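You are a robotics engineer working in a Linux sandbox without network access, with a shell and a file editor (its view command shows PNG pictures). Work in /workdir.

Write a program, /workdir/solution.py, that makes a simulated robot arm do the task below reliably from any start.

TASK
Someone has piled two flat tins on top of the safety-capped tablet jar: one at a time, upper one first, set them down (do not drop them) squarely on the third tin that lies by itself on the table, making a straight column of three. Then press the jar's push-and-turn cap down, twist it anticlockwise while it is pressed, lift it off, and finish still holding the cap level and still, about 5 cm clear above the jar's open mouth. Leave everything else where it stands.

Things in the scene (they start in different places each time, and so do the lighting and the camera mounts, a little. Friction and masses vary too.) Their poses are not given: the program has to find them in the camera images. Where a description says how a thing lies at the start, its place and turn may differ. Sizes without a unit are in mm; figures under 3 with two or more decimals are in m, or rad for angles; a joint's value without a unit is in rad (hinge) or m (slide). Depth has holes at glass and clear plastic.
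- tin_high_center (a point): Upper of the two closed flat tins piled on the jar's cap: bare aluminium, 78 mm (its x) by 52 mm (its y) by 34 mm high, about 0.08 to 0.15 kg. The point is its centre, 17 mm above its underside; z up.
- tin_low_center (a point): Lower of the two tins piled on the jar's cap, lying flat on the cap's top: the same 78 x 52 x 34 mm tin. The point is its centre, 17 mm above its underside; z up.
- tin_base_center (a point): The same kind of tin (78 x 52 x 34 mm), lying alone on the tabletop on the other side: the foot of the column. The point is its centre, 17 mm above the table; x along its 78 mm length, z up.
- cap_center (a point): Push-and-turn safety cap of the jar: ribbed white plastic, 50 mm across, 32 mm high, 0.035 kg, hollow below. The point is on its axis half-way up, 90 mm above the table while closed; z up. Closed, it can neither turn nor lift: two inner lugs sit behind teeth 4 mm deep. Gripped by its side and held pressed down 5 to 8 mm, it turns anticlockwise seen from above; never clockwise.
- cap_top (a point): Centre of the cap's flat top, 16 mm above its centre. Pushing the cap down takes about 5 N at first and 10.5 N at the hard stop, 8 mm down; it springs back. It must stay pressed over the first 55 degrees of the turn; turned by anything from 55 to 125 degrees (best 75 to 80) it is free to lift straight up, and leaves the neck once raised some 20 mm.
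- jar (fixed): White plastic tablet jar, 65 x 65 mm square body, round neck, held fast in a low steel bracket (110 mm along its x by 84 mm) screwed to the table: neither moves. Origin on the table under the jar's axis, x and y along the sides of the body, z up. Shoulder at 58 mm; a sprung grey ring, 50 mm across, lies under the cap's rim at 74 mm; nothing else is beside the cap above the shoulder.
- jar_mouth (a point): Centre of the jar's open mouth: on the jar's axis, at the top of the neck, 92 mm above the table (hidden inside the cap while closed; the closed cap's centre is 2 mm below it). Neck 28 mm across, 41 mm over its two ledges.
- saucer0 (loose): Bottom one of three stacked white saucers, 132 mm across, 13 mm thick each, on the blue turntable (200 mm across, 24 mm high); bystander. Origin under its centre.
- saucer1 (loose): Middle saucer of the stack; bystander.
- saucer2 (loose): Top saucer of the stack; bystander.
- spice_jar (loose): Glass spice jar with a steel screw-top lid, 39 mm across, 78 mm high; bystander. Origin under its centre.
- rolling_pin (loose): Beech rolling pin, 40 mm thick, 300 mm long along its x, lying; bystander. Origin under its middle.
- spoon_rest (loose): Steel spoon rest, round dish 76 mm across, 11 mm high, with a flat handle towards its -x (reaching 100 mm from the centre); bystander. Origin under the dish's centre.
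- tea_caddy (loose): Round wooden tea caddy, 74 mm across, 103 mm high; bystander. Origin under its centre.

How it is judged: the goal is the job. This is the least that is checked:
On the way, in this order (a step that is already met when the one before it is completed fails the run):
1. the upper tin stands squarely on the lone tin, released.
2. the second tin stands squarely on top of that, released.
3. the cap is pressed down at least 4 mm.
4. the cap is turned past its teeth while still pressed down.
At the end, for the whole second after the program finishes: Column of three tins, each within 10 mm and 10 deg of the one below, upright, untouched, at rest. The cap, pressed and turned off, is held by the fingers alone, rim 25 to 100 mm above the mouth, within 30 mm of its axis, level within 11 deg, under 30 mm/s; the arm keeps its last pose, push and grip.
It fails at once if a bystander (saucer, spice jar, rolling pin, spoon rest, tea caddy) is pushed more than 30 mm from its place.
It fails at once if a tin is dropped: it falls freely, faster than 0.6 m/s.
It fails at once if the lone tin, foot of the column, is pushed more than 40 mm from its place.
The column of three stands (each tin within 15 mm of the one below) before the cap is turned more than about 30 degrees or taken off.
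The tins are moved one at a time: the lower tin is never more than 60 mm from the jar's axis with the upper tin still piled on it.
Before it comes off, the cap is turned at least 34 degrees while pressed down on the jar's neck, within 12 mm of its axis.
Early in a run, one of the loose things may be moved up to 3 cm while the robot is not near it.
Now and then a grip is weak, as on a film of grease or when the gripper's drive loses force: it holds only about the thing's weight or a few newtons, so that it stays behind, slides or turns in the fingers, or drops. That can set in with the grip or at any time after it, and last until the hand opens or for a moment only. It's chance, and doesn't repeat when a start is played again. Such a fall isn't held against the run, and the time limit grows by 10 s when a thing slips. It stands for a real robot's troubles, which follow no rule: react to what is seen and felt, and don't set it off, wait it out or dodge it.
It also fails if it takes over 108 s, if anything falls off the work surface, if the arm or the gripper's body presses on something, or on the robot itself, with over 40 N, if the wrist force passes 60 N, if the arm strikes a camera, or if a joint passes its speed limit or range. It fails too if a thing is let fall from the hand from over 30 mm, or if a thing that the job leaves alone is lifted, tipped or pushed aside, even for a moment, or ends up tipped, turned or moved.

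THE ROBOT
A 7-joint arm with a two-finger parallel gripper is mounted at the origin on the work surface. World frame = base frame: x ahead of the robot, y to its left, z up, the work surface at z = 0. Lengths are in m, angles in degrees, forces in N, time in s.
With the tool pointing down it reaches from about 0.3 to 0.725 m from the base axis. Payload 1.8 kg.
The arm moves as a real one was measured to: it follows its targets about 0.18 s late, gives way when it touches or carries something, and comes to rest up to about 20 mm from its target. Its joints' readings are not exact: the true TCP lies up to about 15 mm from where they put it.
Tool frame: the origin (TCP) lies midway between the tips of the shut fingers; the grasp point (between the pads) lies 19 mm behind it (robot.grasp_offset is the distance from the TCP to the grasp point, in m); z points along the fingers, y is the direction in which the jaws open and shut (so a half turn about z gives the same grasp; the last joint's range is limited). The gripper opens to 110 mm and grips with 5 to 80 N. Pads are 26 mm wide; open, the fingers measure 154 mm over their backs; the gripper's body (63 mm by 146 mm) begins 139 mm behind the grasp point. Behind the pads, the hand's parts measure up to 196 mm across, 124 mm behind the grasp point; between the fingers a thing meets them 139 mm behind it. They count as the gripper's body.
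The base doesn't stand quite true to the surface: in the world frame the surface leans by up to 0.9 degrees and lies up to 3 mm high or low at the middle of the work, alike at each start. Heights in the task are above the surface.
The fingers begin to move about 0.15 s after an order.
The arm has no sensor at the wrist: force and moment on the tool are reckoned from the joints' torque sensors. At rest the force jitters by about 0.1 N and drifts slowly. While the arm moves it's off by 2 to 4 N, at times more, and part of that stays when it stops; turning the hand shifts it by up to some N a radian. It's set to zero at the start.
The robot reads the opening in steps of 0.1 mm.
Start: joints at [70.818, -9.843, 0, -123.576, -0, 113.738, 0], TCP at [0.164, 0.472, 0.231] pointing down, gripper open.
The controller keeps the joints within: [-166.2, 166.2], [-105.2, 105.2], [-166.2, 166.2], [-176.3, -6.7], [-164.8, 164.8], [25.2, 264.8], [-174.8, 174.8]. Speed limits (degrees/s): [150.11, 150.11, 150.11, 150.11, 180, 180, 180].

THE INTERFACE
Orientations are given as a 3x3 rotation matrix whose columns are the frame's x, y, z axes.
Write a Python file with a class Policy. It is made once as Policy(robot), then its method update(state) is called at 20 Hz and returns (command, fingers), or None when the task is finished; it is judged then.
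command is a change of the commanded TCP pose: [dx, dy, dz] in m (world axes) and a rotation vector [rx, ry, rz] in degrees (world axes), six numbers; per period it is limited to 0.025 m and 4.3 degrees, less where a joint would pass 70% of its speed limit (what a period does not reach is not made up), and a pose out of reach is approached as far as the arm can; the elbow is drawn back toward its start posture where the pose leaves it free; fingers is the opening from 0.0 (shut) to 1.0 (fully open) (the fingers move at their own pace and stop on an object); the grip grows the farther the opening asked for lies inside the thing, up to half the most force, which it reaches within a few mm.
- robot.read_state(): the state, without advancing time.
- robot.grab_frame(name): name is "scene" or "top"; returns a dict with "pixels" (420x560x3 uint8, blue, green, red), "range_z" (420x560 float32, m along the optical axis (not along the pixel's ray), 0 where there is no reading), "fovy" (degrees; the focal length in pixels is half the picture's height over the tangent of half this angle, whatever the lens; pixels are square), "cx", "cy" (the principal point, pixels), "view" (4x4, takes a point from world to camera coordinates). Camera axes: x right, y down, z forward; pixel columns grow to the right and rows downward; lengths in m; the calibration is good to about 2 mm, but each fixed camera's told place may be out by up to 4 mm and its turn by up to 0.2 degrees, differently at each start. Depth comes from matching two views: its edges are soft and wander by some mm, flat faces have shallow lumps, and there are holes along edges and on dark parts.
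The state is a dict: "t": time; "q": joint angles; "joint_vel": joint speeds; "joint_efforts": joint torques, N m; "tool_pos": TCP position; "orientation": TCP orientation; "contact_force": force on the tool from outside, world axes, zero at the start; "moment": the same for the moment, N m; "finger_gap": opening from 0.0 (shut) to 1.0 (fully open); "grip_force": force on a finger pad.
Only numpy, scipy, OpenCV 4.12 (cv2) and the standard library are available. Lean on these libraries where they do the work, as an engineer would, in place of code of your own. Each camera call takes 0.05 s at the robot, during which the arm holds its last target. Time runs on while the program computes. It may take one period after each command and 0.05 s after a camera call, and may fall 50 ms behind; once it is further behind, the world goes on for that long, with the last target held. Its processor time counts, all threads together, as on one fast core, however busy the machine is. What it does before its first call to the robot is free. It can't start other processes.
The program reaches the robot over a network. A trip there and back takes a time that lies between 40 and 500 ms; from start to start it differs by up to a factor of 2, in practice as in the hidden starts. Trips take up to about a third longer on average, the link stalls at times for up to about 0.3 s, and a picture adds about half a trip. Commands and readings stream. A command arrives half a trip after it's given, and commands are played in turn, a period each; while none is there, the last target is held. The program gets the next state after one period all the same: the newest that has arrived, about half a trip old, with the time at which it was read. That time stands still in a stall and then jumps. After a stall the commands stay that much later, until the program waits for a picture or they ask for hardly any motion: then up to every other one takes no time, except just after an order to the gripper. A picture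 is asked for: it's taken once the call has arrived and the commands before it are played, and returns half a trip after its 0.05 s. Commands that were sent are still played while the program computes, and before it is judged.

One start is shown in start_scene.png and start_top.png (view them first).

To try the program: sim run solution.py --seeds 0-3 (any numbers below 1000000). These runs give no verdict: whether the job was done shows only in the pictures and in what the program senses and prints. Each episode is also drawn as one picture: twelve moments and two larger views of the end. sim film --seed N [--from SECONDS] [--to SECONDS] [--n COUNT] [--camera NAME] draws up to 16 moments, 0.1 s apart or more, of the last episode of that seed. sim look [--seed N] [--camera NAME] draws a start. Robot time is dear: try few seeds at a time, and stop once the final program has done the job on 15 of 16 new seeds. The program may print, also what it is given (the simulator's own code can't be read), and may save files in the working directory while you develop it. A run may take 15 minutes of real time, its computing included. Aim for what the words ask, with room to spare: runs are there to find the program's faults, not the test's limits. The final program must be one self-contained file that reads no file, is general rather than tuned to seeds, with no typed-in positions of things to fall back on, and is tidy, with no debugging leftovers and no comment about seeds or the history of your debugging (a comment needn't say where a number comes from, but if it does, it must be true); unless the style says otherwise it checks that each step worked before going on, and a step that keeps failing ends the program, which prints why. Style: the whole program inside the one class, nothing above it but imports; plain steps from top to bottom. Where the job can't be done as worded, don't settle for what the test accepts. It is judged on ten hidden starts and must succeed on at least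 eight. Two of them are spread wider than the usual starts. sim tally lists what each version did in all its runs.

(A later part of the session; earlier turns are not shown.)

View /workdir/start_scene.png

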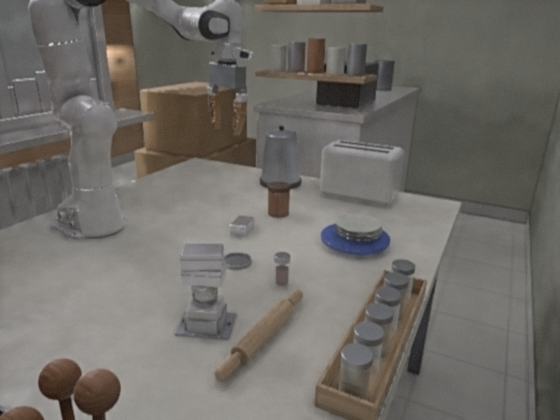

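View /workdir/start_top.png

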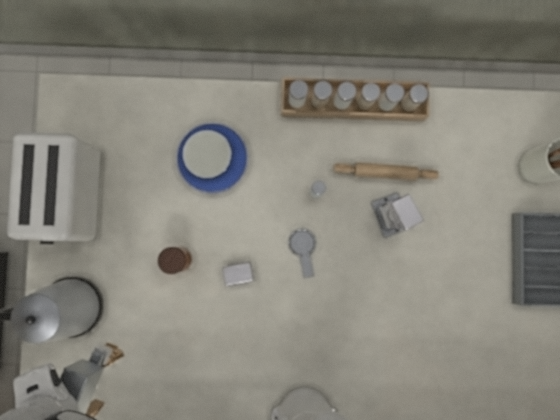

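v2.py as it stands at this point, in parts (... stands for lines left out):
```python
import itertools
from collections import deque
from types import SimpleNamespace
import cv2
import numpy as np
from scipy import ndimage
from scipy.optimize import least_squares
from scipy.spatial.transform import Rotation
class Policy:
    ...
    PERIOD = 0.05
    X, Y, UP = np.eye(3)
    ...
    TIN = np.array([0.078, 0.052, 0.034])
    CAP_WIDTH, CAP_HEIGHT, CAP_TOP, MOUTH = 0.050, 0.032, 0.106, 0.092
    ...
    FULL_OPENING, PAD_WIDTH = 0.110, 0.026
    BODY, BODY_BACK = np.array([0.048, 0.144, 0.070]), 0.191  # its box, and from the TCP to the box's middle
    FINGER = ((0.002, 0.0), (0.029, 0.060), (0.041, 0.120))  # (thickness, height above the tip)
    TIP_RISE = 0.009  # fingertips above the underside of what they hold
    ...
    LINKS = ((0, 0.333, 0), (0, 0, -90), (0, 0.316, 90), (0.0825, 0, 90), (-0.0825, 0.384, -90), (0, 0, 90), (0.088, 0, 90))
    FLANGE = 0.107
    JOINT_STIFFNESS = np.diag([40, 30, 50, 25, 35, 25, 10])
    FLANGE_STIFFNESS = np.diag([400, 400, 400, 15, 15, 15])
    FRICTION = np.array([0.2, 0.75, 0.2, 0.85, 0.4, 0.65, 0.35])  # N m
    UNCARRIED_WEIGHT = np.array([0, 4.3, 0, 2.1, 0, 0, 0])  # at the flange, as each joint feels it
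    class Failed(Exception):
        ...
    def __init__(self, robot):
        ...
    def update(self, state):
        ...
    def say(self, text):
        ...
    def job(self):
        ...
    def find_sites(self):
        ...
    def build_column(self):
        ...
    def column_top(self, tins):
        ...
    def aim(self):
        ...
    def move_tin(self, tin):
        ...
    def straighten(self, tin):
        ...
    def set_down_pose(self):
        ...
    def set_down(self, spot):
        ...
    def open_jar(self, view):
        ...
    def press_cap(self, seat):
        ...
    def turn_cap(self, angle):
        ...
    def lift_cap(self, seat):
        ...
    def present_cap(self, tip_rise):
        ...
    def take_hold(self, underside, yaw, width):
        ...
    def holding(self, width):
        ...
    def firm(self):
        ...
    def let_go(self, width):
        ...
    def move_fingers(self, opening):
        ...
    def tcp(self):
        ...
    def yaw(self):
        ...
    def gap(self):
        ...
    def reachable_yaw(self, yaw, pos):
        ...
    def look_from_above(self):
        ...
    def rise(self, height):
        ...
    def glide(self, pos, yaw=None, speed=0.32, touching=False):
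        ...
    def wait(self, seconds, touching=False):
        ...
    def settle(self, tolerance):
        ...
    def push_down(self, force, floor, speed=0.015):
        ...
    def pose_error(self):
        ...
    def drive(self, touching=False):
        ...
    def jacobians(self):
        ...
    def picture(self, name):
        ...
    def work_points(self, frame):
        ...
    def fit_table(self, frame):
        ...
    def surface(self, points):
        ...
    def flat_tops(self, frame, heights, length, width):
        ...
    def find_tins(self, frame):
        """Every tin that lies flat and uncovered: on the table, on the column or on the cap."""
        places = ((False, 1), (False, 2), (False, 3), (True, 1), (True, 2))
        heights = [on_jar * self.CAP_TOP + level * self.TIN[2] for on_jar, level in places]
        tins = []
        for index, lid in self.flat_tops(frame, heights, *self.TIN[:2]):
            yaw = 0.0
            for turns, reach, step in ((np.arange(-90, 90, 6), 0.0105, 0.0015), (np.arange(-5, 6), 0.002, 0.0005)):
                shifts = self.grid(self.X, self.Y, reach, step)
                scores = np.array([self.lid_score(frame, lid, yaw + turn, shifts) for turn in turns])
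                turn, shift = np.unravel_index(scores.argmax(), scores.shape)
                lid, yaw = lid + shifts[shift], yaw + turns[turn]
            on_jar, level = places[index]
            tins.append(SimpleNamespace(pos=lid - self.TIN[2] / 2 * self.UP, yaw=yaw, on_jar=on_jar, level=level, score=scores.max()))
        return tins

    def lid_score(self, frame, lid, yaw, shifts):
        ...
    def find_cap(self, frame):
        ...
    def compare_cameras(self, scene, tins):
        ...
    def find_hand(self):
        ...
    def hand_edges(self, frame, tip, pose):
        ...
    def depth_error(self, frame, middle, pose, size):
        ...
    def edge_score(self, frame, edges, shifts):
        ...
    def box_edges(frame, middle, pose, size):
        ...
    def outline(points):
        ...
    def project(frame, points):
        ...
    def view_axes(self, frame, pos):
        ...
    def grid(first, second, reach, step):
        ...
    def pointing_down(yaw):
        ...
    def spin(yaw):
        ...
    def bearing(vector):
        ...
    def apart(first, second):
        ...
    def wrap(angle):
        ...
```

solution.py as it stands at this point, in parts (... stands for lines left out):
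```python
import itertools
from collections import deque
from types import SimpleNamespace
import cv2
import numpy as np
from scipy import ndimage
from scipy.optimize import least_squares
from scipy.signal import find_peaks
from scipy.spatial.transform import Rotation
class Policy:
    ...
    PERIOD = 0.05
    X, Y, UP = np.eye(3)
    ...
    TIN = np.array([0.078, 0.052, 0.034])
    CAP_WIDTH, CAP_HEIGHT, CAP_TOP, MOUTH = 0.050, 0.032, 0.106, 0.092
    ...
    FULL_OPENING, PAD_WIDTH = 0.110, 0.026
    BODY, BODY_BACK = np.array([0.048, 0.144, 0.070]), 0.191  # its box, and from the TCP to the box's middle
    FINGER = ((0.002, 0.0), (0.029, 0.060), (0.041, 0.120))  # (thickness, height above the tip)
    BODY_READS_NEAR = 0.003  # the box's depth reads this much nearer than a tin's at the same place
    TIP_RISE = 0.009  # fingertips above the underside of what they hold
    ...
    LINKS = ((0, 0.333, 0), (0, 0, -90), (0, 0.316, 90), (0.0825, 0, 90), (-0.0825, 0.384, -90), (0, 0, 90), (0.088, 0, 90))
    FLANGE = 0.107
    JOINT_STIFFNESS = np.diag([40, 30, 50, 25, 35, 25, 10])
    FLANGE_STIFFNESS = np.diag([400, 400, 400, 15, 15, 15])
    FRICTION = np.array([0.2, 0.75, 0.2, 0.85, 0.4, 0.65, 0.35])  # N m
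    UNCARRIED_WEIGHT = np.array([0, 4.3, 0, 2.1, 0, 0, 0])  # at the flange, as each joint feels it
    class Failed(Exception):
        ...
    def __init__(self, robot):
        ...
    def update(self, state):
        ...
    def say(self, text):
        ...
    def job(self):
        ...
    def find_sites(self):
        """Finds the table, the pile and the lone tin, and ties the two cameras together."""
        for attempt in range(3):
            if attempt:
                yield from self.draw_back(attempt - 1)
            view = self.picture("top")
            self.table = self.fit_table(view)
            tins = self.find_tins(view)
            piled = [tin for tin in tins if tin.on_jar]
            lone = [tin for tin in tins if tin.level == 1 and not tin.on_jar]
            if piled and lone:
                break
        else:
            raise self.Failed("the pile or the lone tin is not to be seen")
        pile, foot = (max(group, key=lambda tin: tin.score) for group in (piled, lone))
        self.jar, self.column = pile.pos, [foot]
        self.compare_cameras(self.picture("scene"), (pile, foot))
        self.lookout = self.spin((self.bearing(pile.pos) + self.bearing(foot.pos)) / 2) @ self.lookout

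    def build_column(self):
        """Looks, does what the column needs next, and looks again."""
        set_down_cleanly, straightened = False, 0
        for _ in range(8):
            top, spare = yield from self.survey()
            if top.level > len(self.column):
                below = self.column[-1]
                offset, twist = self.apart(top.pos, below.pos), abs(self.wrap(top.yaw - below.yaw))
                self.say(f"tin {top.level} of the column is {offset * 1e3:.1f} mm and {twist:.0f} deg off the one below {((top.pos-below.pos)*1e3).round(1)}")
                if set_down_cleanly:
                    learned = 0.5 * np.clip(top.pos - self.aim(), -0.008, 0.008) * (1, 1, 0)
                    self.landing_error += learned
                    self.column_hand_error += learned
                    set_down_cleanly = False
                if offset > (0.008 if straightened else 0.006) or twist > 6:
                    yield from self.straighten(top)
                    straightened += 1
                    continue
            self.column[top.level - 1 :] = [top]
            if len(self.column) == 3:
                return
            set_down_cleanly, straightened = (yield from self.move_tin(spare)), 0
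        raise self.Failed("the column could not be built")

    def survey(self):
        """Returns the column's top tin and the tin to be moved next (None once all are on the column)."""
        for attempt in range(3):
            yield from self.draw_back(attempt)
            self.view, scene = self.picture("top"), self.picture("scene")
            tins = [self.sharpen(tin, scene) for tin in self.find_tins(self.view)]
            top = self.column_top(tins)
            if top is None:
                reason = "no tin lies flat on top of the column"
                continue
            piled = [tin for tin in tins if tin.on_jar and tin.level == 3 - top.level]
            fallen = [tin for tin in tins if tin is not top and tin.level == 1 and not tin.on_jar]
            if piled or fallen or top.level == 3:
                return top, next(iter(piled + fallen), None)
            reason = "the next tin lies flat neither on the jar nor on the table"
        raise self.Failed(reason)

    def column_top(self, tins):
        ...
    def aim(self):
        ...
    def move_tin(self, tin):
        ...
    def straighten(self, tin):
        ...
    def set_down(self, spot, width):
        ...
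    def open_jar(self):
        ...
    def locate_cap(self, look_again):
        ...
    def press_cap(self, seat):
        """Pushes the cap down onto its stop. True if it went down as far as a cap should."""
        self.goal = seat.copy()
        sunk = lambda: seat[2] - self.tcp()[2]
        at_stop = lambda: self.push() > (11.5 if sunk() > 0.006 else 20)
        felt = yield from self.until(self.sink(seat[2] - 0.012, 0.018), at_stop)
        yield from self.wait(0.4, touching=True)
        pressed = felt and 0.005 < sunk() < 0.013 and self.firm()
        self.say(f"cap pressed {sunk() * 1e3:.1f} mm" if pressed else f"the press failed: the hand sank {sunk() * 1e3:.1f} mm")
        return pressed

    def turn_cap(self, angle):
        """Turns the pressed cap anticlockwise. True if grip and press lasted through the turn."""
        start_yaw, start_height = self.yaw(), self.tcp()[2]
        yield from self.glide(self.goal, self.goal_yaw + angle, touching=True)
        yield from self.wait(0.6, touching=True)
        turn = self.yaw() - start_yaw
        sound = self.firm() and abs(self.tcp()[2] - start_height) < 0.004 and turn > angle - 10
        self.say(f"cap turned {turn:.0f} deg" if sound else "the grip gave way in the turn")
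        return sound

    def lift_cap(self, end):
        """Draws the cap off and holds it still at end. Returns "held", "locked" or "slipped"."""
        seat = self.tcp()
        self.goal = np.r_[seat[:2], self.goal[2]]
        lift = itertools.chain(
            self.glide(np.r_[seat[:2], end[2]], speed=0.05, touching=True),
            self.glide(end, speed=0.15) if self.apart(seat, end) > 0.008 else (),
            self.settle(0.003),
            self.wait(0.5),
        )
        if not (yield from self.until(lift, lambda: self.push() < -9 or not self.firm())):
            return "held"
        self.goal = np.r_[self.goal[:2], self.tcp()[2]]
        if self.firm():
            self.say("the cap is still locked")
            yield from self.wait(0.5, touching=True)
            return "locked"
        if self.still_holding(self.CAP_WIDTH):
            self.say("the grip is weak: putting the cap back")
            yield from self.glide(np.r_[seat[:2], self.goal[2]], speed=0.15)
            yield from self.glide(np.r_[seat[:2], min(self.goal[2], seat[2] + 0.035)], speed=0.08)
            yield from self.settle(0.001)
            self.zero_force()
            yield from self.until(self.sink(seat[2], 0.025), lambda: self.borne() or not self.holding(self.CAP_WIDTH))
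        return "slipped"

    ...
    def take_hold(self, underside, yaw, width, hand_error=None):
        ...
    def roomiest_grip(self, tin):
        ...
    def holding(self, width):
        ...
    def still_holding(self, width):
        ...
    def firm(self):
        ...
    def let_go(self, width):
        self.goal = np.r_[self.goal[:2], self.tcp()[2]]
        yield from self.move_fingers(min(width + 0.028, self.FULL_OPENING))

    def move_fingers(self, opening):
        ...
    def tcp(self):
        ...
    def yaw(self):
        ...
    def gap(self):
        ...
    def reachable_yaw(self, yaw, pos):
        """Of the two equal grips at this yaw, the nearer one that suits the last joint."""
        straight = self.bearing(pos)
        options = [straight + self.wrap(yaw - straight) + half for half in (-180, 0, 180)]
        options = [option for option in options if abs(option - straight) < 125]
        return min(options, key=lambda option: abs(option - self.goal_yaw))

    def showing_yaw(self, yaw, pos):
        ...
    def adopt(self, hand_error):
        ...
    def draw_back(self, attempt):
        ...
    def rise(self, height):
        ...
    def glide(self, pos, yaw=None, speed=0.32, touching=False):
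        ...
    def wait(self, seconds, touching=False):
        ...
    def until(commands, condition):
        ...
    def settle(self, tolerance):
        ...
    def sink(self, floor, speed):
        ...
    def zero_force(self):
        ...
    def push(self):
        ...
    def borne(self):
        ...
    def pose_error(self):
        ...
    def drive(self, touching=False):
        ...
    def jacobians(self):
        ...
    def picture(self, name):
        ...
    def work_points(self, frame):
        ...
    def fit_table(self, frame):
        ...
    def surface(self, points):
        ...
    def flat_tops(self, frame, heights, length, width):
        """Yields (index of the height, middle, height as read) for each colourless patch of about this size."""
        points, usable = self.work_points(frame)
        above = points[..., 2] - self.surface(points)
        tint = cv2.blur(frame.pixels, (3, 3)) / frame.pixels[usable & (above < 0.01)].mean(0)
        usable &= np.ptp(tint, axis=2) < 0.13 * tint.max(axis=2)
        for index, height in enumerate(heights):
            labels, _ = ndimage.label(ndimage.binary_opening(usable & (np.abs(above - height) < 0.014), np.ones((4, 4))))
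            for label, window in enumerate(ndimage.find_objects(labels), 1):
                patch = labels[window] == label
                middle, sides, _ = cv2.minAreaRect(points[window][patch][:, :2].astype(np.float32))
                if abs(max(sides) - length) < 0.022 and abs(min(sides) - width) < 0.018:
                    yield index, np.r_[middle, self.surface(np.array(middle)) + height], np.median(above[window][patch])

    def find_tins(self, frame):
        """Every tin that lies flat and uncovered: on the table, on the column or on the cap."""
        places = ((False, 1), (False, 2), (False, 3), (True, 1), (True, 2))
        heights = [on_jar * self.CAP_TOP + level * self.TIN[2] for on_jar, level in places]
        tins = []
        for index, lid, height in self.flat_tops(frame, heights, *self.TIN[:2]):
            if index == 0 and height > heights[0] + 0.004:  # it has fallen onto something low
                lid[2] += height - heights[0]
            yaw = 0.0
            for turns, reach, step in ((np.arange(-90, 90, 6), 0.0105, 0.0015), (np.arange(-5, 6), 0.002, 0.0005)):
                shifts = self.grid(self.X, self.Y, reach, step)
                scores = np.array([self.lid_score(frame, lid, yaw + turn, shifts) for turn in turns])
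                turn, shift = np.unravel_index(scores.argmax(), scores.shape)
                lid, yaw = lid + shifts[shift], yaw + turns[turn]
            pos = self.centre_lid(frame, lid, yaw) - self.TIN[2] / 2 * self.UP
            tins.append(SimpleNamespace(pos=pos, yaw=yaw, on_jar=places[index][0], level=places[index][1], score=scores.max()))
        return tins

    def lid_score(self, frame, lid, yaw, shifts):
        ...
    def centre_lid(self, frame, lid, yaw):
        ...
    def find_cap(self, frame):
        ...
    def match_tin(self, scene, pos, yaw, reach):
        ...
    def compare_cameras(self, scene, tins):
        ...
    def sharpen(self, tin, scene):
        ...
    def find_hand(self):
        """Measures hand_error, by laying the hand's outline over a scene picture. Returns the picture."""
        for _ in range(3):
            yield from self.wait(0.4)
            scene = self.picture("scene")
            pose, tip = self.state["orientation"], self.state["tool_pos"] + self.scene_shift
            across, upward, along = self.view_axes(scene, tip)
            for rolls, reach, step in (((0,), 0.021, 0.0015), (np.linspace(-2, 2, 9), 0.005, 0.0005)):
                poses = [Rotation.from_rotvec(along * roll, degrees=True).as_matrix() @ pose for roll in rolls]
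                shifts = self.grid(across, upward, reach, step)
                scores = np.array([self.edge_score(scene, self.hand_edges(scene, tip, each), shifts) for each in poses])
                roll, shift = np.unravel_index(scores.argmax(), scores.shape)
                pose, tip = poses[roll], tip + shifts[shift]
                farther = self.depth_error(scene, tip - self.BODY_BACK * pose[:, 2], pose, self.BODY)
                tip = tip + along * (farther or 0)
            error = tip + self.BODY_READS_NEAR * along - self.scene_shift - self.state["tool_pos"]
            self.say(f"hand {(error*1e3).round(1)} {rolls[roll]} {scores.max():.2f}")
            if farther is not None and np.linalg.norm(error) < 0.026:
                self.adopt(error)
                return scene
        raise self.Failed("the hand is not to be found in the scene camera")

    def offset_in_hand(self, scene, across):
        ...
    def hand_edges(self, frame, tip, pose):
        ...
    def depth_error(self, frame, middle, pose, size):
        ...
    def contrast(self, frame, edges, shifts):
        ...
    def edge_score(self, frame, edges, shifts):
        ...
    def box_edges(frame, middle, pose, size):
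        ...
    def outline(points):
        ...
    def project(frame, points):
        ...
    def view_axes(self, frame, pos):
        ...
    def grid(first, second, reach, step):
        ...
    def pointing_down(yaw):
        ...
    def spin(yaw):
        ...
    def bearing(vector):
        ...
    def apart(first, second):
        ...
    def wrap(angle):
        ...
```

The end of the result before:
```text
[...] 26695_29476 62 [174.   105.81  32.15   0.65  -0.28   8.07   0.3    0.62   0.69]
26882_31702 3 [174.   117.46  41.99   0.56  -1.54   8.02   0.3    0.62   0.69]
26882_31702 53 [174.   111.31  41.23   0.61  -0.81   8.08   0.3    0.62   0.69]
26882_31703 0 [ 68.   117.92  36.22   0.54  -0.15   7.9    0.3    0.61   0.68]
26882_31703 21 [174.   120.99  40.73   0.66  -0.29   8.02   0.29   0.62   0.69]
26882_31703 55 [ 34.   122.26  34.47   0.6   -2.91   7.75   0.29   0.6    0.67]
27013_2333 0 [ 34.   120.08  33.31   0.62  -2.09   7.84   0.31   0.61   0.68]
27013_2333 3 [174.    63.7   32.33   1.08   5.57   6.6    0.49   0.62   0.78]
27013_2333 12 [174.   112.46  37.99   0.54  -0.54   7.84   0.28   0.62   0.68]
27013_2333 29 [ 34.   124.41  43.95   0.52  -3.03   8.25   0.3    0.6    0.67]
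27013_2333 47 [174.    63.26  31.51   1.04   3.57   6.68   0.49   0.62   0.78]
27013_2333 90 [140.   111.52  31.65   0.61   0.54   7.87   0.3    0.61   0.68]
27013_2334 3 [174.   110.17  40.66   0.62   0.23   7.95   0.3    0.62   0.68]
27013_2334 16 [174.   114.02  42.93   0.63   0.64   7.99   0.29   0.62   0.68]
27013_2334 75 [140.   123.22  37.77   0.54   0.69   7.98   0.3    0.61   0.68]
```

```bash
cd /workdir; python3 - <<'E'
import re
s=open('solution.py').read()
def cut(a,b,new):
    global s
    i=s.index(a); j=s.index(b,i); s=s[:i]+new+s[j:]
def rep(a,b):
    global s
    assert s.count(a)==1,(a,s.count(a)); s=s.replace(a,b)
s=re.sub(r' *self\.say\(f"(touch|at grip|cameras|hand \{|in hand).*\n','',s)
rep("piled = [tin for tin in tins if tin.on_jar]","piled = [tin for tin in tins if tin.on_jar and tin.level == 2]")
rep("""            piled = [tin for tin in tins if tin.on_jar and tin.level == 3 - top.level]
""","""            piled = [tin for tin in tins if tin.on_jar and self.apart(tin.pos, self.jar) < 0.06]
            piled = [tin for tin in piled if tin.level == 3 - top.level]
""")
cut("                offset, twist =","            self.column[top.level - 1 :]",'''                offset, twist = self.apart(top.pos, below.pos), self.wrap(top.yaw - below.yaw)
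                self.say(f"tin {top.level} is {offset * 1e3:.1f} mm and {abs(twist):.0f} deg off the one below")
                if set_down_cleanly:
                    learned = 0.5 * np.clip(top.pos - self.aim(), -0.008, 0.008) * (1, 1, 0)
                    self.landing_error += learned
                    self.column_hand_error += learned
                    top.yaw -= 0.7 * twist  # the pads set a tin's yaw more surely than the camera reads it
                    set_down_cleanly = False
                if offset > (0.008 if straightened else 0.006) or abs(twist) > 7:
                    yield from self.straighten(top)
                    straightened = True
                    continue
''')
rep("set_down_cleanly, straightened = False, 0","set_down_cleanly = straightened = False")
rep("            set_down_cleanly, straightened = (yield from self.move_tin(spare)), 0\n","            set_down_cleanly = yield from self.move_tin(spare)\n            straightened = False\n")
rep("abs(option - straight) < 125","abs(option - straight) < 105")
rep("np.linspace(-2, 2, 9)","np.linspace(-3, 3, 13)")
cut("                middle, sides, _ = cv2.minAreaRect","    def find_tins",'''                middle, sides, _ = cv2.minAreaRect(points[window][patch][:, :2].astype(np.float32))
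                readings = above[window][patch]
                fits = abs(max(sides) - length) < 0.02 and abs(min(sides) - width) < 0.018
                if fits and readings.std() < 0.007 and np.hypot(*middle) < 0.755:
                    yield index, np.r_[middle, self.surface(np.array(middle)) + height], np.median(readings)

''')
rep("for each colourless patch of about this size","for each flat, colourless patch of this size")
cut("        self.goal = np.r_[self.goal[:2], self.tcp()[2]]\n        if self.firm():","        if self.still_holding(self.CAP_WIDTH):",'''        locked = self.firm()
        self.goal = np.r_[self.goal[:2], self.tcp()[2]]
        yield from self.wait(0.6, touching=True)
        if locked:
            self.say("the cap is still locked")
            return "locked"
''')
cut("        sunk = lambda","    def turn_cap",'''
        def at_stop():
            return self.push() > (11.5 if seat[2] - self.tcp()[2] > 0.006 else 20)

        felt = yield from self.until(self.sink(seat[2] - 0.012, 0.018), at_stop)
        yield from self.wait(0.4, touching=True)
        sunk = seat[2] - self.tcp()[2]
        pressed = felt and 0.005 < sunk < 0.013 and self.firm()
        self.say(f"{'cap pressed' if pressed else 'the press failed'}: the hand sank {sunk * 1e3:.1f} mm")
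        return pressed

''')
open('solution.py','w').write(s)
E
awk 'length>120{print FILENAME":"NR": "$0}' solution.py; sed -n 1,400p solution.py
```

```text
solution.py:36:     LINKS = ((0, 0.333, 0), (0, 0, -90), (0, 0.316, 90), (0.0825, 0, 90), (-0.0825, 0.384, -90), (0, 0, 90), (0.088, 0, 90))
solution.py:204:             yield from self.glide(spot + 0.018 * self.UP, self.goal_yaw + self.wrap(self.column[-1].yaw - self.goal_yaw))
solution.py:382:             if self.state["t"] > max(earliest, before["t"]) and abs(self.state["finger_gap"] - before["finger_gap"]) < 0.003:
solution.py:481:         torque = self.FRICTION * np.clip(np.degrees(joint_rates @ error) / 0.15, -1, 1) + self.UNCARRIED_WEIGHT * at_flange[2]
solution.py:555:             labels, _ = ndimage.label(ndimage.binary_opening(usable & (np.abs(above - height) < 0.014), np.ones((4, 4))))
solution.py:579:             tins.append(SimpleNamespace(pos=pos, yaw=yaw, on_jar=places[index][0], level=places[index][1], score=scores.max()))
solution.py:586:         edges = np.concatenate([self.outline(corners * (self.TIN + grow) / 2 @ turn.T + lid) for grow in (-0.005, 0.001)])
solution.py:619:         return top + shifts[self.edge_score(frame, self.outline(top + ring), shifts).argmax()] - self.CAP_HEIGHT * self.UP
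solution.py:692:             for x, low, high in ((x, *pair) for x in (-half_pad, half_pad) for pair in zip(self.FINGER, self.FINGER[1:])):
import itertools
from collections import deque
from types import SimpleNamespace

import cv2
import numpy as np
from scipy import ndimage
from scipy.optimize import least_squares
from scipy.signal import find_peaks
from scipy.spatial.transform import Rotation


class Policy:
    """Stacks the two piled tins on the lone one, then presses, turns and lifts the cap.

    Places are kept in the top camera's world frame. Before each grip and each set-down
    the hand is found in the scene camera, which tells how far off the joints' readings are.
    The steps are generators that yield one command a period. Metres, degrees, newtons.
    """

    PERIOD = 0.05
    X, Y, UP = np.eye(3)

    # The things
    TIN = np.array([0.078, 0.052, 0.034])
    CAP_WIDTH, CAP_HEIGHT, CAP_TOP, MOUTH = 0.050, 0.032, 0.106, 0.092

    # The hand, as it looks in the pictures
    FULL_OPENING, PAD_WIDTH = 0.110, 0.026
    BODY, BODY_BACK = np.array([0.048, 0.144, 0.070]), 0.191  # its box, and from the TCP to the box's middle
    FINGER = ((0.002, 0.0), (0.029, 0.060), (0.041, 0.120))  # (thickness, height above the tip)
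    BODY_READS_NEAR = 0.003  # the box's depth reads this much nearer than a tin's at the same place
    TIP_RISE = 0.009  # fingertips above the underside of what they hold

    # The arm: modified Denavit-Hartenberg rows (a, d, alpha), and a model of how it gives way
    LINKS = ((0, 0.333, 0), (0, 0, -90), (0, 0.316, 90), (0.0825, 0, 90), (-0.0825, 0.384, -90), (0, 0, 90), (0.088, 0, 90))
    FLANGE = 0.107
    JOINT_STIFFNESS = np.diag([40, 30, 50, 25, 35, 25, 10])
    FLANGE_STIFFNESS = np.diag([400, 400, 400, 15, 15, 15])
    FRICTION = np.array([0.2, 0.75, 0.2, 0.85, 0.4, 0.65, 0.35])  # N m
    UNCARRIED_WEIGHT = np.array([0, 4.3, 0, 2.1, 0, 0, 0])  # at the flange, as each joint feels it

    class Failed(Exception):
        """A step cannot be made to work."""

    def __init__(self, robot):
        cv2.setNumThreads(1)
        self.robot = robot
        self.state = robot.read_state()
        self.hand_error = np.zeros(3)  # true TCP less the TCP as read
        self.goal, self.goal_yaw, self.opening = self.tcp(), self.yaw(), self.FULL_OPENING
        self.sent_pos = self.state["tool_pos"] + 0.003 * self.UP  # the arm hangs a little below its target
        self.sent_turn = self.pointing_down(self.goal_yaw)
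        self.recent_goals = deque(maxlen=13)
        self.lead, self.trim = np.zeros(6), np.zeros(6)
        self.table = None  # the surface's height is table @ (x, y, 1)
        self.scene_shift = None  # from the top camera's world to the scene camera's
        self.scene_eye = None
        self.lookout = np.array([0.31, 0, 0.23])  # drawn in, so that the arm hides nothing from the top camera
        self.jar = None
        self.column = []  # the tins seen to stand squarely, foot first
        self.column_hand_error = None  # hand_error for the latest set-down on the column
        self.landing_error = np.zeros(3)  # how far set-downs are seen to land from their aim
        self.view = None  # the latest survey from the top camera
        self.free_force = 0.0  # upward force as last read with the hand free
        self.steps = self.job()

    def update(self, state):
        self.state = state
        try:
            command = next(self.steps)
        except StopIteration:
            return None
        except self.Failed as reason:
            self.say(f"stopped: {reason}")
            return None
        return command, self.opening / self.FULL_OPENING

    def say(self, text):
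        print(f"{self.state['t']:5.1f} s  {text}")

    # ------------------------------------------------------------------ the job

    def job(self):
        yield from self.find_sites()
        yield from self.build_column()
        yield from self.open_jar()
        self.say("done: the column stands and the cap is held above the jar")

    def find_sites(self):
        """Finds the table, the pile and the lone tin, and ties the two cameras together."""
        for attempt in range(3):
            if attempt:
                yield from self.draw_back(attempt - 1)
            view = self.picture("top")
            self.table = self.fit_table(view)
            tins = self.find_tins(view)
            piled = [tin for tin in tins if tin.on_jar and tin.level == 2]
            lone = [tin for tin in tins if tin.level == 1 and not tin.on_jar]
            if piled and lone:
                break
        else:
            raise self.Failed("the pile or the lone tin is not to be seen")
        pile, foot = (max(group, key=lambda tin: tin.score) for group in (piled, lone))
        self.jar, self.column = pile.pos, [foot]
        self.compare_cameras(self.picture("scene"), (pile, foot))
        self.lookout = self.spin((self.bearing(pile.pos) + self.bearing(foot.pos)) / 2) @ self.lookout

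    def build_column(self):
        """Looks, does what the column needs next, and looks again."""
        set_down_cleanly = straightened = False
        for _ in range(8):
            top, spare = yield from self.survey()
            if top.level > len(self.column):
                below = self.column[-1]
                offset, twist = self.apart(top.pos, below.pos), self.wrap(top.yaw - below.yaw)
                self.say(f"tin {top.level} is {offset * 1e3:.1f} mm and {abs(twist):.0f} deg off the one below")
                if set_down_cleanly:
                    learned = 0.5 * np.clip(top.pos - self.aim(), -0.008, 0.008) * (1, 1, 0)
                    self.landing_error += learned
                    self.column_hand_error += learned
                    top.yaw -= 0.7 * twist  # the pads set a tin's yaw more surely than the camera reads it
                    set_down_cleanly = False
                if offset > (0.008 if straightened else 0.006) or abs(twist) > 7:
                    yield from self.straighten(top)
                    straightened = True
                    continue
            self.column[top.level - 1 :] = [top]
            if len(self.column) == 3:
                return
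            set_down_cleanly = yield from self.move_tin(spare)
            straightened = False
        raise self.Failed("the column could not be built")

    def survey(self):
        """Returns the column's top tin and the tin to be moved next (None once all are on the column)."""
        for attempt in range(3):
            yield from self.draw_back(attempt)
            self.view, scene = self.picture("top"), self.picture("scene")
            tins = [self.sharpen(tin, scene) for tin in self.find_tins(self.view)]
            top = self.column_top(tins)
            if top is None:
                reason = "no tin lies flat on top of the column"
                continue
            piled = [tin for tin in tins if tin.on_jar and self.apart(tin.pos, self.jar) < 0.06]
            piled = [tin for tin in piled if tin.level == 3 - top.level]
            fallen = [tin for tin in tins if tin is not top and tin.level == 1 and not tin.on_jar]
            if piled or fallen or top.level == 3:
                return top, next(iter(piled + fallen), None)
            reason = "the next tin lies flat neither on the jar nor on the table"
        raise self.Failed(reason)

    def column_top(self, tins):
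        near = [tin for tin in tins if not tin.on_jar and self.apart(tin.pos, self.column[0].pos) < 0.045]
        return max(near, key=lambda tin: tin.level, default=None)

    def aim(self):
        """Where the middle of the column's next tin belongs: above the last, leaning to the foot."""
        middle = 0.7 * self.column[-1].pos + 0.3 * self.column[0].pos
        return np.r_[middle[:2], self.column[-1].pos[2] + self.TIN[2]]

    def move_tin(self, tin):
        """Carries a tin to the column. True if it was set down with no sign of a slip."""
        across, width = (0, self.TIN[1]) if tin.on_jar else self.roomiest_grip(tin)
        if not (yield from self.take_hold(tin.pos - self.TIN[2] / 2 * self.UP, tin.yaw + across, width)):
            return False
        origin = self.goal.copy()
        left_on_jar = self.CAP_TOP + (2 - len(self.column)) * self.TIN[2]
        yield from self.rise(self.surface(self.jar) + left_on_jar + self.TIP_RISE + 0.04)
        yield from self.wait(0.2)
        view = self.picture("top")
        if len(self.column) == 1:  # the lone tin may have been shifted meanwhile
            seen = self.column_top(self.find_tins(view))
            if seen and self.apart(seen.pos, self.column[0].pos) > 0.004:
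                self.column = [self.sharpen(seen, self.picture("scene"))]
        if not self.still_holding(width):
            return False
        if not self.firm():
            self.say("the grip is weak: putting the tin back")
            yield from self.set_down(origin, width)
            return False

        spot = self.aim() + (self.TIP_RISE - self.TIN[2] / 2) * self.UP
        yaw = self.reachable_yaw(self.column[-1].yaw + across, spot)
        yield from self.glide(np.r_[spot[:2], self.goal[2]], self.showing_yaw(yaw, spot))
        if not self.still_holding(width):
            return False
        yield from self.glide(spot + 0.045 * self.UP)
        scene = yield from self.find_hand()
        if not self.still_holding(width):
            return False
        in_hand = self.spin(yaw)[:, 0] * self.offset_in_hand(scene, across)
        self.column_hand_error = self.hand_error + in_hand + self.landing_error
        self.adopt(self.column_hand_error)
        yield from self.glide(spot + 0.04 * self.UP, yaw)
        return (yield from self.set_down(spot, width))

    def straighten(self, tin):
        """Lifts the column's top tin a little and sets it down again."""
        underside = tin.pos - self.TIN[2] / 2 * self.UP
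        if (yield from self.take_hold(underside, tin.yaw, self.TIN[1], self.column_hand_error)):
            spot = self.aim() + (self.TIP_RISE - self.TIN[2] / 2) * self.UP
            yield from self.rise(spot[2] + 0.018)
            yield from self.glide(spot + 0.018 * self.UP, self.goal_yaw + self.wrap(self.column[-1].yaw - self.goal_yaw))
            yield from self.set_down(spot, self.TIN[1])

    def set_down(self, spot, width):
        """Lowers the held tin until it is borne, and lets go. True if it sat as it was gripped."""
        if not self.still_holding(width):
            return False
        self.zero_force()
        approach = itertools.chain(self.glide(spot + 0.008 * self.UP, speed=0.08), self.settle(0.0012))
        touched = yield from self.until(approach, lambda: self.push() > 6)
        if not touched and self.holding(width):
            self.zero_force()
            touched = yield from self.until(self.sink(spot[2] - 0.02, 0.015), self.borne)
        if not self.still_holding(width):
            return False
        if not touched:
            raise self.Failed("nothing bears the tin where it should be set down")
        shifted = self.tcp()[2] > spot[2] + 0.007
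        if shifted:
            self.say("the tin has slid or turned in the fingers: bedding it down with a light grip")
            yield from self.move_fingers(width - 0.0002)
            yield from self.glide(spot + 0.003 * self.UP, speed=0.03, touching=True)
            yield from self.wait(0.3, touching=True)
        yield from self.let_go(width)
        return not shifted

    def open_jar(self):
        """Grips, presses, turns and lifts the cap; after a slip it lets go and begins again."""
        turned = False
        for attempt in range(5):
            rim = yield from self.locate_cap(look_again=attempt > 0)
            if not turned:
                self.jar = rim
            if not (yield from self.take_hold(rim, self.bearing(rim) - 40, self.CAP_WIDTH)):
                continue
            seat = self.tcp()
            end = np.r_[self.jar[:2], self.surface(self.jar) + self.MOUTH + 0.052 + seat[2] - rim[2]]
            outcome = (yield from self.lift_cap(end)) if turned else "locked"
            if outcome == "locked" and (yield from self.press_cap(seat)):
                # A cap that stopped short of 55 degrees is within the 55 to 125 after 68 more.
                angle, turned = 68 if turned else 80, True
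                if (yield from self.turn_cap(angle)):
                    outcome = yield from self.lift_cap(end)
            if outcome == "held":
                return
            yield from self.let_go(self.CAP_WIDTH)
        raise self.Failed("the cap could not be taken off and held")

    def locate_cap(self, look_again):
        for attempt in range(3):
            if look_again or attempt:
                yield from self.draw_back(attempt)
                self.view = self.picture("top")
            rim = self.find_cap(self.view)
            if rim is not None:
                return rim
        raise self.Failed("the cap is not to be seen upright, on the jar or on the table")

    def press_cap(self, seat):
        """Pushes the cap down onto its stop. True if it went down as far as a cap should."""
        self.goal = seat.copy()

        def at_stop():
            return self.push() > (11.5 if seat[2] - self.tcp()[2] > 0.006 else 20)

        felt = yield from self.until(self.sink(seat[2] - 0.012, 0.018), at_stop)
        yield from self.wait(0.4, touching=True)
        sunk = seat[2] - self.tcp()[2]
        pressed = felt and 0.005 < sunk < 0.013 and self.firm()
        self.say(f"{'cap pressed' if pressed else 'the press failed'}: the hand sank {sunk * 1e3:.1f} mm")
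        return pressed

    def turn_cap(self, angle):
        """Turns the pressed cap anticlockwise. True if grip and press lasted through the turn."""
        start_yaw, start_height = self.yaw(), self.tcp()[2]
        yield from self.glide(self.goal, self.goal_yaw + angle, touching=True)
        yield from self.wait(0.6, touching=True)
        turn = self.yaw() - start_yaw
        sound = self.firm() and abs(self.tcp()[2] - start_height) < 0.004 and turn > angle - 10
        self.say(f"cap turned {turn:.0f} deg" if sound else "the grip gave way in the turn")
        return sound

    def lift_cap(self, end):
        """Draws the cap off and holds it still at end. Returns "held", "locked" or "slipped"."""
        seat = self.tcp()
        self.goal = np.r_[seat[:2], self.goal[2]]
        lift = itertools.chain(
            self.glide(np.r_[seat[:2], end[2]], speed=0.05, touching=True),
            self.glide(end, speed=0.15) if self.apart(seat, end) > 0.008 else (),
            self.settle(0.003),
            self.wait(0.5),
        )
        if not (yield from self.until(lift, lambda: self.push() < -9 or not self.firm())):
            return "held"
        locked = self.firm()
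        self.goal = np.r_[self.goal[:2], self.tcp()[2]]
        yield from self.wait(0.6, touching=True)
        if locked:
            self.say("the cap is still locked")
            return "locked"
        if self.still_holding(self.CAP_WIDTH):
            self.say("the grip is weak: putting the cap back")
            yield from self.glide(np.r_[seat[:2], self.goal[2]], speed=0.15)
            yield from self.glide(np.r_[seat[:2], min(self.goal[2], seat[2] + 0.035)], speed=0.08)
            yield from self.settle(0.001)
            self.zero_force()
            yield from self.until(self.sink(seat[2], 0.025), lambda: self.borne() or not self.holding(self.CAP_WIDTH))
        return "slipped"

    # ------------------------------------------------------------------ gripping

    def take_hold(self, underside, yaw, width, hand_error=None):
        """Comes down over a thing and grips it across its width. True if the grip is sound."""
        grip = underside + self.TIP_RISE * self.UP
        above, yaw = grip + 0.055 * self.UP, self.reachable_yaw(yaw, grip)
        self.opening = min(width + 0.032, self.FULL_OPENING)
        arrival_yaw = self.showing_yaw(yaw, grip) if hand_error is None else yaw
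        yield from self.glide(np.r_[grip[:2], max(above[2], self.lookout[2] - 0.055)], arrival_yaw)
        yield from self.glide(above)
        if hand_error is None:
            yield from self.find_hand()
        else:
            self.adopt(hand_error)
        yield from self.glide(grip + 0.04 * self.UP, yaw)
        yield from self.wait(0.15)
        self.zero_force()
        descent = itertools.chain(self.glide(grip, speed=0.08), self.settle(0.0015))
        if (yield from self.until(descent, lambda: self.push() > 7)):
            self.say("a finger has met something on the way down")
            self.goal = self.tcp()
            return False
        self.zero_force()
        for _ in range(3):
            yield from self.move_fingers(width - 0.015)
            if self.holding(width) and self.firm():
                return True
            self.say(f"poor grip: {self.gap() * 1e3:.0f} mm, {self.state['grip_force']:.0f} N")
            yield from self.let_go(width)
        return False

    def roomiest_grip(self, tin):
        """For a fallen tin: (turn from its length, width) of the grip that keeps the hand clear of other things."""
        points, usable = self.work_points(self.view)
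        for across, width, length in ((0, self.TIN[1], self.TIN[0]), (90, self.TIN[0], self.TIN[1])):
            x, y, z = ((points[usable] - tin.pos) @ self.spin(tin.yaw + across)).T
            x, y, z = np.abs(x), np.abs(y), z + self.TIN[2] / 2 - self.TIP_RISE
            thickness = np.interp(z, *np.transpose(self.FINGER)[::-1])
            in_the_way = (z > 0.004) & (x < self.PAD_WIDTH / 2 + 0.006) & (y < width / 2 + 0.02 + thickness)
            own = (x < length / 2 + 0.008) & (y < width / 2 + 0.008)
            if np.count_nonzero(in_the_way & ~own) < 8:
                return across, width
        raise self.Failed("a fallen tin lies too close to other things to be gripped")

    def holding(self, width):
        return abs(self.gap() - width) < 0.008

    def still_holding(self, width):
        if not self.holding(width):
            self.say("it has slipped out of the fingers")
        return self.holding(width)

    def firm(self):
        return self.state["grip_force"] > 25

    def let_go(self, width):
        self.goal = np.r_[self.goal[:2], self.tcp()[2]]
        yield from self.move_fingers(min(width + 0.028, self.FULL_OPENING))

    def move_fingers(self, opening):
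        """Moves the fingers gently, and waits until they have stopped."""
        count = int(abs(opening - self.opening) / 0.005) + 1
        for self.opening in np.linspace(self.opening, opening, count + 1)[1:]:
            yield self.drive(touching=True)
        earliest = self.state["t"] + 0.55
        yield from self.wait(0.55, touching=True)
        for _ in range(12):
            before = self.state
            yield self.drive(touching=True)
            if self.state["t"] > max(earliest, before["t"]) and abs(self.state["finger_gap"] - before["finger_gap"]) < 0.003:
                return

    # ------------------------------------------------------------------ moving

    def tcp(self):
        return self.state["tool_pos"] + self.hand_error

    def yaw(self):
        return self.bearing(self.state["orientation"][:, 0])

    def gap(self):
        return self.state["finger_gap"] * self.FULL_OPENING

    def reachable_yaw(self, yaw, pos):
        """Of the two equal grips at this yaw, the nearer one that suits the last joint."""
        straight = self.bearing(pos)
        options = [straight + self.wrap(yaw - straight) + half for half in (-180, 0, 180)]
        options = [option for option in options if abs(option - straight) < 105]
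```

```bash
cd /workdir; python3 - <<'E'
s=open('solution.py').read()
def rep(a,b):
    global s
    assert s.count(a)==1,(a,s.count(a)); s=s.replace(a,b)
rep("""    LINKS = ((0, 0.333, 0), (0, 0, -90), (0, 0.316, 90), (0.0825, 0, 90), (-0.0825, 0.384, -90), (0, 0, 90), (0.088, 0, 90))
""","""    LINKS = (
        (0, 0.333, 0), (0, 0, -90), (0, 0.316, 90), (0.0825, 0, 90), (-0.0825, 0.384, -90), (0, 0, 90), (0.088, 0, 90),
    )
""")
rep("""            yield from self.glide(spot + 0.018 * self.UP, self.goal_yaw + self.wrap(self.column[-1].yaw - self.goal_yaw))
""","""            yaw = self.goal_yaw + self.wrap(self.column[-1].yaw - self.goal_yaw)
            yield from self.glide(spot + 0.018 * self.UP, yaw)
""")
rep("""            if self.state["t"] > max(earliest, before["t"]) and abs(self.state["finger_gap"] - before["finger_gap"]) < 0.003:
""","""            stopped = abs(self.state["finger_gap"] - before["finger_gap"]) < 0.003
            if stopped and self.state["t"] > max(earliest, before["t"]):
""")
rep("""        torque = self.FRICTION * np.clip(np.degrees(joint_rates @ error) / 0.15, -1, 1) + self.UNCARRIED_WEIGHT * at_flange[2]
""","""        headings = np.clip(np.degrees(joint_rates @ error) / 0.15, -1, 1)
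        torque = self.FRICTION * headings + self.UNCARRIED_WEIGHT * at_flange[2]
""")
rep("""            labels, _ = ndimage.label(ndimage.binary_opening(usable & (np.abs(above - height) < 0.014), np.ones((4, 4))))
""","""            layer = usable & (np.abs(above - height) < 0.014)
            labels, _ = ndimage.label(ndimage.binary_opening(layer, np.ones((4, 4))))
""")
rep("""            tins.append(SimpleNamespace(pos=pos, yaw=yaw, on_jar=places[index][0], level=places[index][1], score=scores.max()))
""","""            on_jar, level = places[index]
            tins.append(SimpleNamespace(pos=pos, yaw=yaw, on_jar=on_jar, level=level, score=scores.max()))
""")
rep("""        edges = np.concatenate([self.outline(corners * (self.TIN + grow) / 2 @ turn.T + lid) for grow in (-0.005, 0.001)])
""","""        rings = [corners * (self.TIN + grow) / 2 @ turn.T + lid for grow in (-0.005, 0.001)]
        edges = np.concatenate([self.outline(ring) for ring in rings])
""")
rep("""        return top + shifts[self.edge_score(frame, self.outline(top + ring), shifts).argmax()] - self.CAP_HEIGHT * self.UP
""","""        shift = shifts[self.edge_score(frame, self.outline(top + ring), shifts).argmax()]
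        return top + shift - self.CAP_HEIGHT * self.UP
""")
rep("for x, low, high in ((x, *pair) for x in (-half_pad, half_pad) for pair in zip(self.FINGER, self.FINGER[1:])):","for x, (low, high) in itertools.product((-half_pad, half_pad), zip(self.FINGER, self.FINGER[1:])):")
rep("lambda: self.push() > 6)","lambda: self.push() > 6 or not self.holding(width))")
rep("""            if seen and self.apart(seen.pos, self.column[0].pos) > 0.004:""","""            plain = seen is not None and seen.score > 0.7 * self.column[0].score
            if plain and self.apart(seen.pos, self.column[0].pos) > 0.004:""")
rep("        self.lead, self.trim = np.zeros(6), np.zeros(6)\n","        self.lead, self.trim = np.zeros(6), np.zeros(6)  # modelled and learned offsets of the target from the goal\n")
open('solution.py','w').write(s)
E
sed -n 425,520p solution.py; sim run solution.py --seeds 100-103
```

```text
        yield from self.glide(np.r_[self.goal[:2], height], speed=0.18)

    def glide(self, pos, yaw=None, speed=0.32, touching=False):
        """Moves the goal smoothly along a straight line."""
        start, start_yaw = self.goal, self.goal_yaw
        turn = 0.0 if yaw is None else yaw - start_yaw
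        wrist_turn = turn - (self.bearing(pos) - self.bearing(start))
        distance = np.linalg.norm(pos - start)
        seconds = max(distance / speed + min(0.35, 25 * distance), abs(turn) / 50, abs(wrist_turn) / 55)
        count = int(seconds / self.PERIOD) + 1
        for share in (1 - np.cos(np.linspace(0, np.pi, count + 1)[1:])) / 2:
            self.goal, self.goal_yaw = start + share * (pos - start), start_yaw + share * turn
            yield self.drive(touching)

    def wait(self, seconds, touching=False):
        for _ in range(round(seconds / self.PERIOD)):
            yield self.drive(touching)

    @staticmethod
    def until(commands, condition):
        """Plays commands; breaks off and returns True as soon as the condition holds."""
        for command in commands:
            yield command
            if condition():
                return True
        return False

    def settle(self, tolerance):
        for _ in range(40):
            error = np.abs(self.pose_error())
            if error[:2].max() < tolerance and error[2] < 2 * tolerance and error[3:].max() < 1.0:
                return
            yield self.drive()

    def sink(self, floor, speed):
        """Lowers the goal steadily until the hand is at the floor height, or is plainly held up."""
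        while self.tcp()[2] > floor and self.goal[2] > floor - 0.04:
            self.goal = self.goal - speed * self.PERIOD * self.UP
            yield self.drive(touching=True)

    def zero_force(self):
        self.free_force = self.state["contact_force"][2]

    def push(self):
        """How hard the hand pushes down on something."""
        return self.state["contact_force"][2] - self.free_force

    def borne(self):
        """True if a sinking hand is held up: it feels a force and has fallen behind its goal."""
        return self.push() > 2.5 and self.tcp()[2] - self.goal[2] > 0.0105

    def pose_error(self):
        turn = self.pointing_down(self.goal_yaw) * Rotation.from_matrix(self.state["orientation"]).inv()
        return np.r_[self.goal - self.tcp(), turn.as_rotvec(degrees=True)]

    def drive(self, touching=False):
        """One period's command: the goal, led by as much as friction and weight hold the arm back."""
        error = self.pose_error()
        at_tool, at_flange = self.jacobians()
        in_degrees = np.repeat([1, np.degrees(1)], 3)
        joint_rates = np.linalg.pinv(at_tool) / in_degrees
        headings = np.clip(np.degrees(joint_rates @ error) / 0.15, -1, 1)
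        torque = self.FRICTION * headings + self.UNCARRIED_WEIGHT * at_flange[2]
        stiffness = self.JOINT_STIFFNESS + at_flange.T @ self.FLANGE_STIFFNESS @ at_flange
        self.lead += 0.4 * (at_tool @ np.linalg.solve(stiffness, torque) * in_degrees - self.lead)

        # What the model misses is trimmed away, but only where the arm has had time to arrive.
        target = self.goal - self.hand_error
        self.recent_goals.append(np.r_[target, self.goal_yaw / 1000])
        moved = np.ptp(self.recent_goals, axis=0) > 0.0015
        if not touching and not moved[[0, 1, 3]].any() and len(self.recent_goals) == self.recent_goals.maxlen:
            limit = np.array([0.008, 0.008, 0 if moved[2] else 0.004, 2, 2, 2])
            self.trim += self.PERIOD * np.clip(error, -limit, limit)

        offset = self.lead + self.trim
        turn = Rotation.from_rotvec(offset[3:], degrees=True) * self.pointing_down(self.goal_yaw) * self.sent_turn.inv()
        command = np.r_[target + offset[:3] - self.sent_pos, turn.as_rotvec(degrees=True)]
        joint_step = np.degrees(np.abs(joint_rates @ command)).max()
        command /= max(1, np.linalg.norm(command[:3]) / 0.024, np.linalg.norm(command[3:]) / 4.2, joint_step / 4.6)
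        self.sent_pos = self.sent_pos + command[:3]
        self.sent_turn = Rotation.from_rotvec(command[3:], degrees=True) * self.sent_turn
        return command

    def jacobians(self):
        """Twist of the TCP and of the flange per radian of each joint."""
        place, turn, places, axes = np.zeros(3), np.eye(3), [], []
        for (a, d, alpha), angle in zip(self.LINKS, self.state["q"]):
            place = place + a * turn[:, 0]
            turn = turn @ Rotation.from_euler("XZ", [alpha, angle], degrees=True).as_matrix()
            place = place + d * turn[:, 2]
            places.append(place)
            axes.append(turn[:, 2])
        points = self.state["tool_pos"], place + self.FLANGE * turn[:, 2]
        return [np.c_[np.cross(axes, point - places), axes].T for point in points]

    # ------------------------------------------------------------------ seeing from above
seed 100: ran (55.97 s, 1.92 s of it while the program computed)
  peaks (forces smoothed over 0.04 s; joint_speed as a share of its limit): {'wrist_N': 19.78, 'joint_speed': 0.47}
  printed:
     22.3 s  tin 2 is 4.0 mm and 2 deg off the one below
     40.4 s  tin 3 is 1.5 mm and 3 deg off the one below
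     49.1 s  cap pressed: the hand sank 8.3 mm
     51.3 s  cap turned 79 deg
     54.4 s  done: the column stands and the cap is held above the jar
seed 101: ran (63.9 s, 2.14 s of it while the program computed)
  peaks (forces smoothed over 0.04 s; joint_speed as a share of its limit): {'wrist_N': 23.09, 'joint_speed': 0.42}
  printed:
     21.1 s  tin 2 is 2.5 mm and 4 deg off the one below
     38.2 s  tin 3 is 3.1 mm and 5 deg off the one below
     47.0 s  cap pressed: the hand sank 8.4 mm
     49.2 s  the grip gave way in the turn
     62.4 s  done: the column stands and the cap is held above the jar
seed 102: ran (64.52 s, 2.48 s of it while the program computed)
  peaks (forces smoothed over 0.04 s; joint_speed as a share of its limit): {'wrist_N': 18.93, 'joint_speed': 0.43}
  printed:
     10.6 s  it has slipped out of the fingers
     31.3 s  tin 2 is 0.1 mm and 2 deg off the one below
     49.2 s  tin 3 is 1.1 mm and 1 deg off the one below
     57.8 s  cap pressed: the hand sank 8.4 mm
     60.0 s  cap turned 79 deg
     63.0 s  done: the column stands and the cap is held above the jar
seed 103: ran (71.07 s, 2.23 s of it while the program computed)
  peaks (forces smoothed over 0.04 s; joint_speed as a share of its limit): {'wrist_N': 21.71, 'joint_speed': 0.41}
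  printed:
     22.4 s  tin 2 is 6.1 mm and 2 deg off the one below
     27.6 s  poor grip: 52 mm, 4 N
     37.1 s  tin 2 is 1.3 mm and 0 deg off the one below
     55.2 s  tin 3 is 4.0 mm and 2 deg off the one below
     63.9 s  cap pressed: the hand sank 8.5 mm
     66.1 s  cap turned 79 deg
     69.4 s  done: the column stands and the cap is held above the jar
seed 100 drawn, picture: /workdir/pics/film_33_100.png
seed 101 drawn, picture: /workdir/pics/film_33_101.png
seed 102 drawn, picture: /workdir/pics/film_33_102.png
seed 103 drawn, picture: /workdir/pics/film_33_103.png
4 run
```

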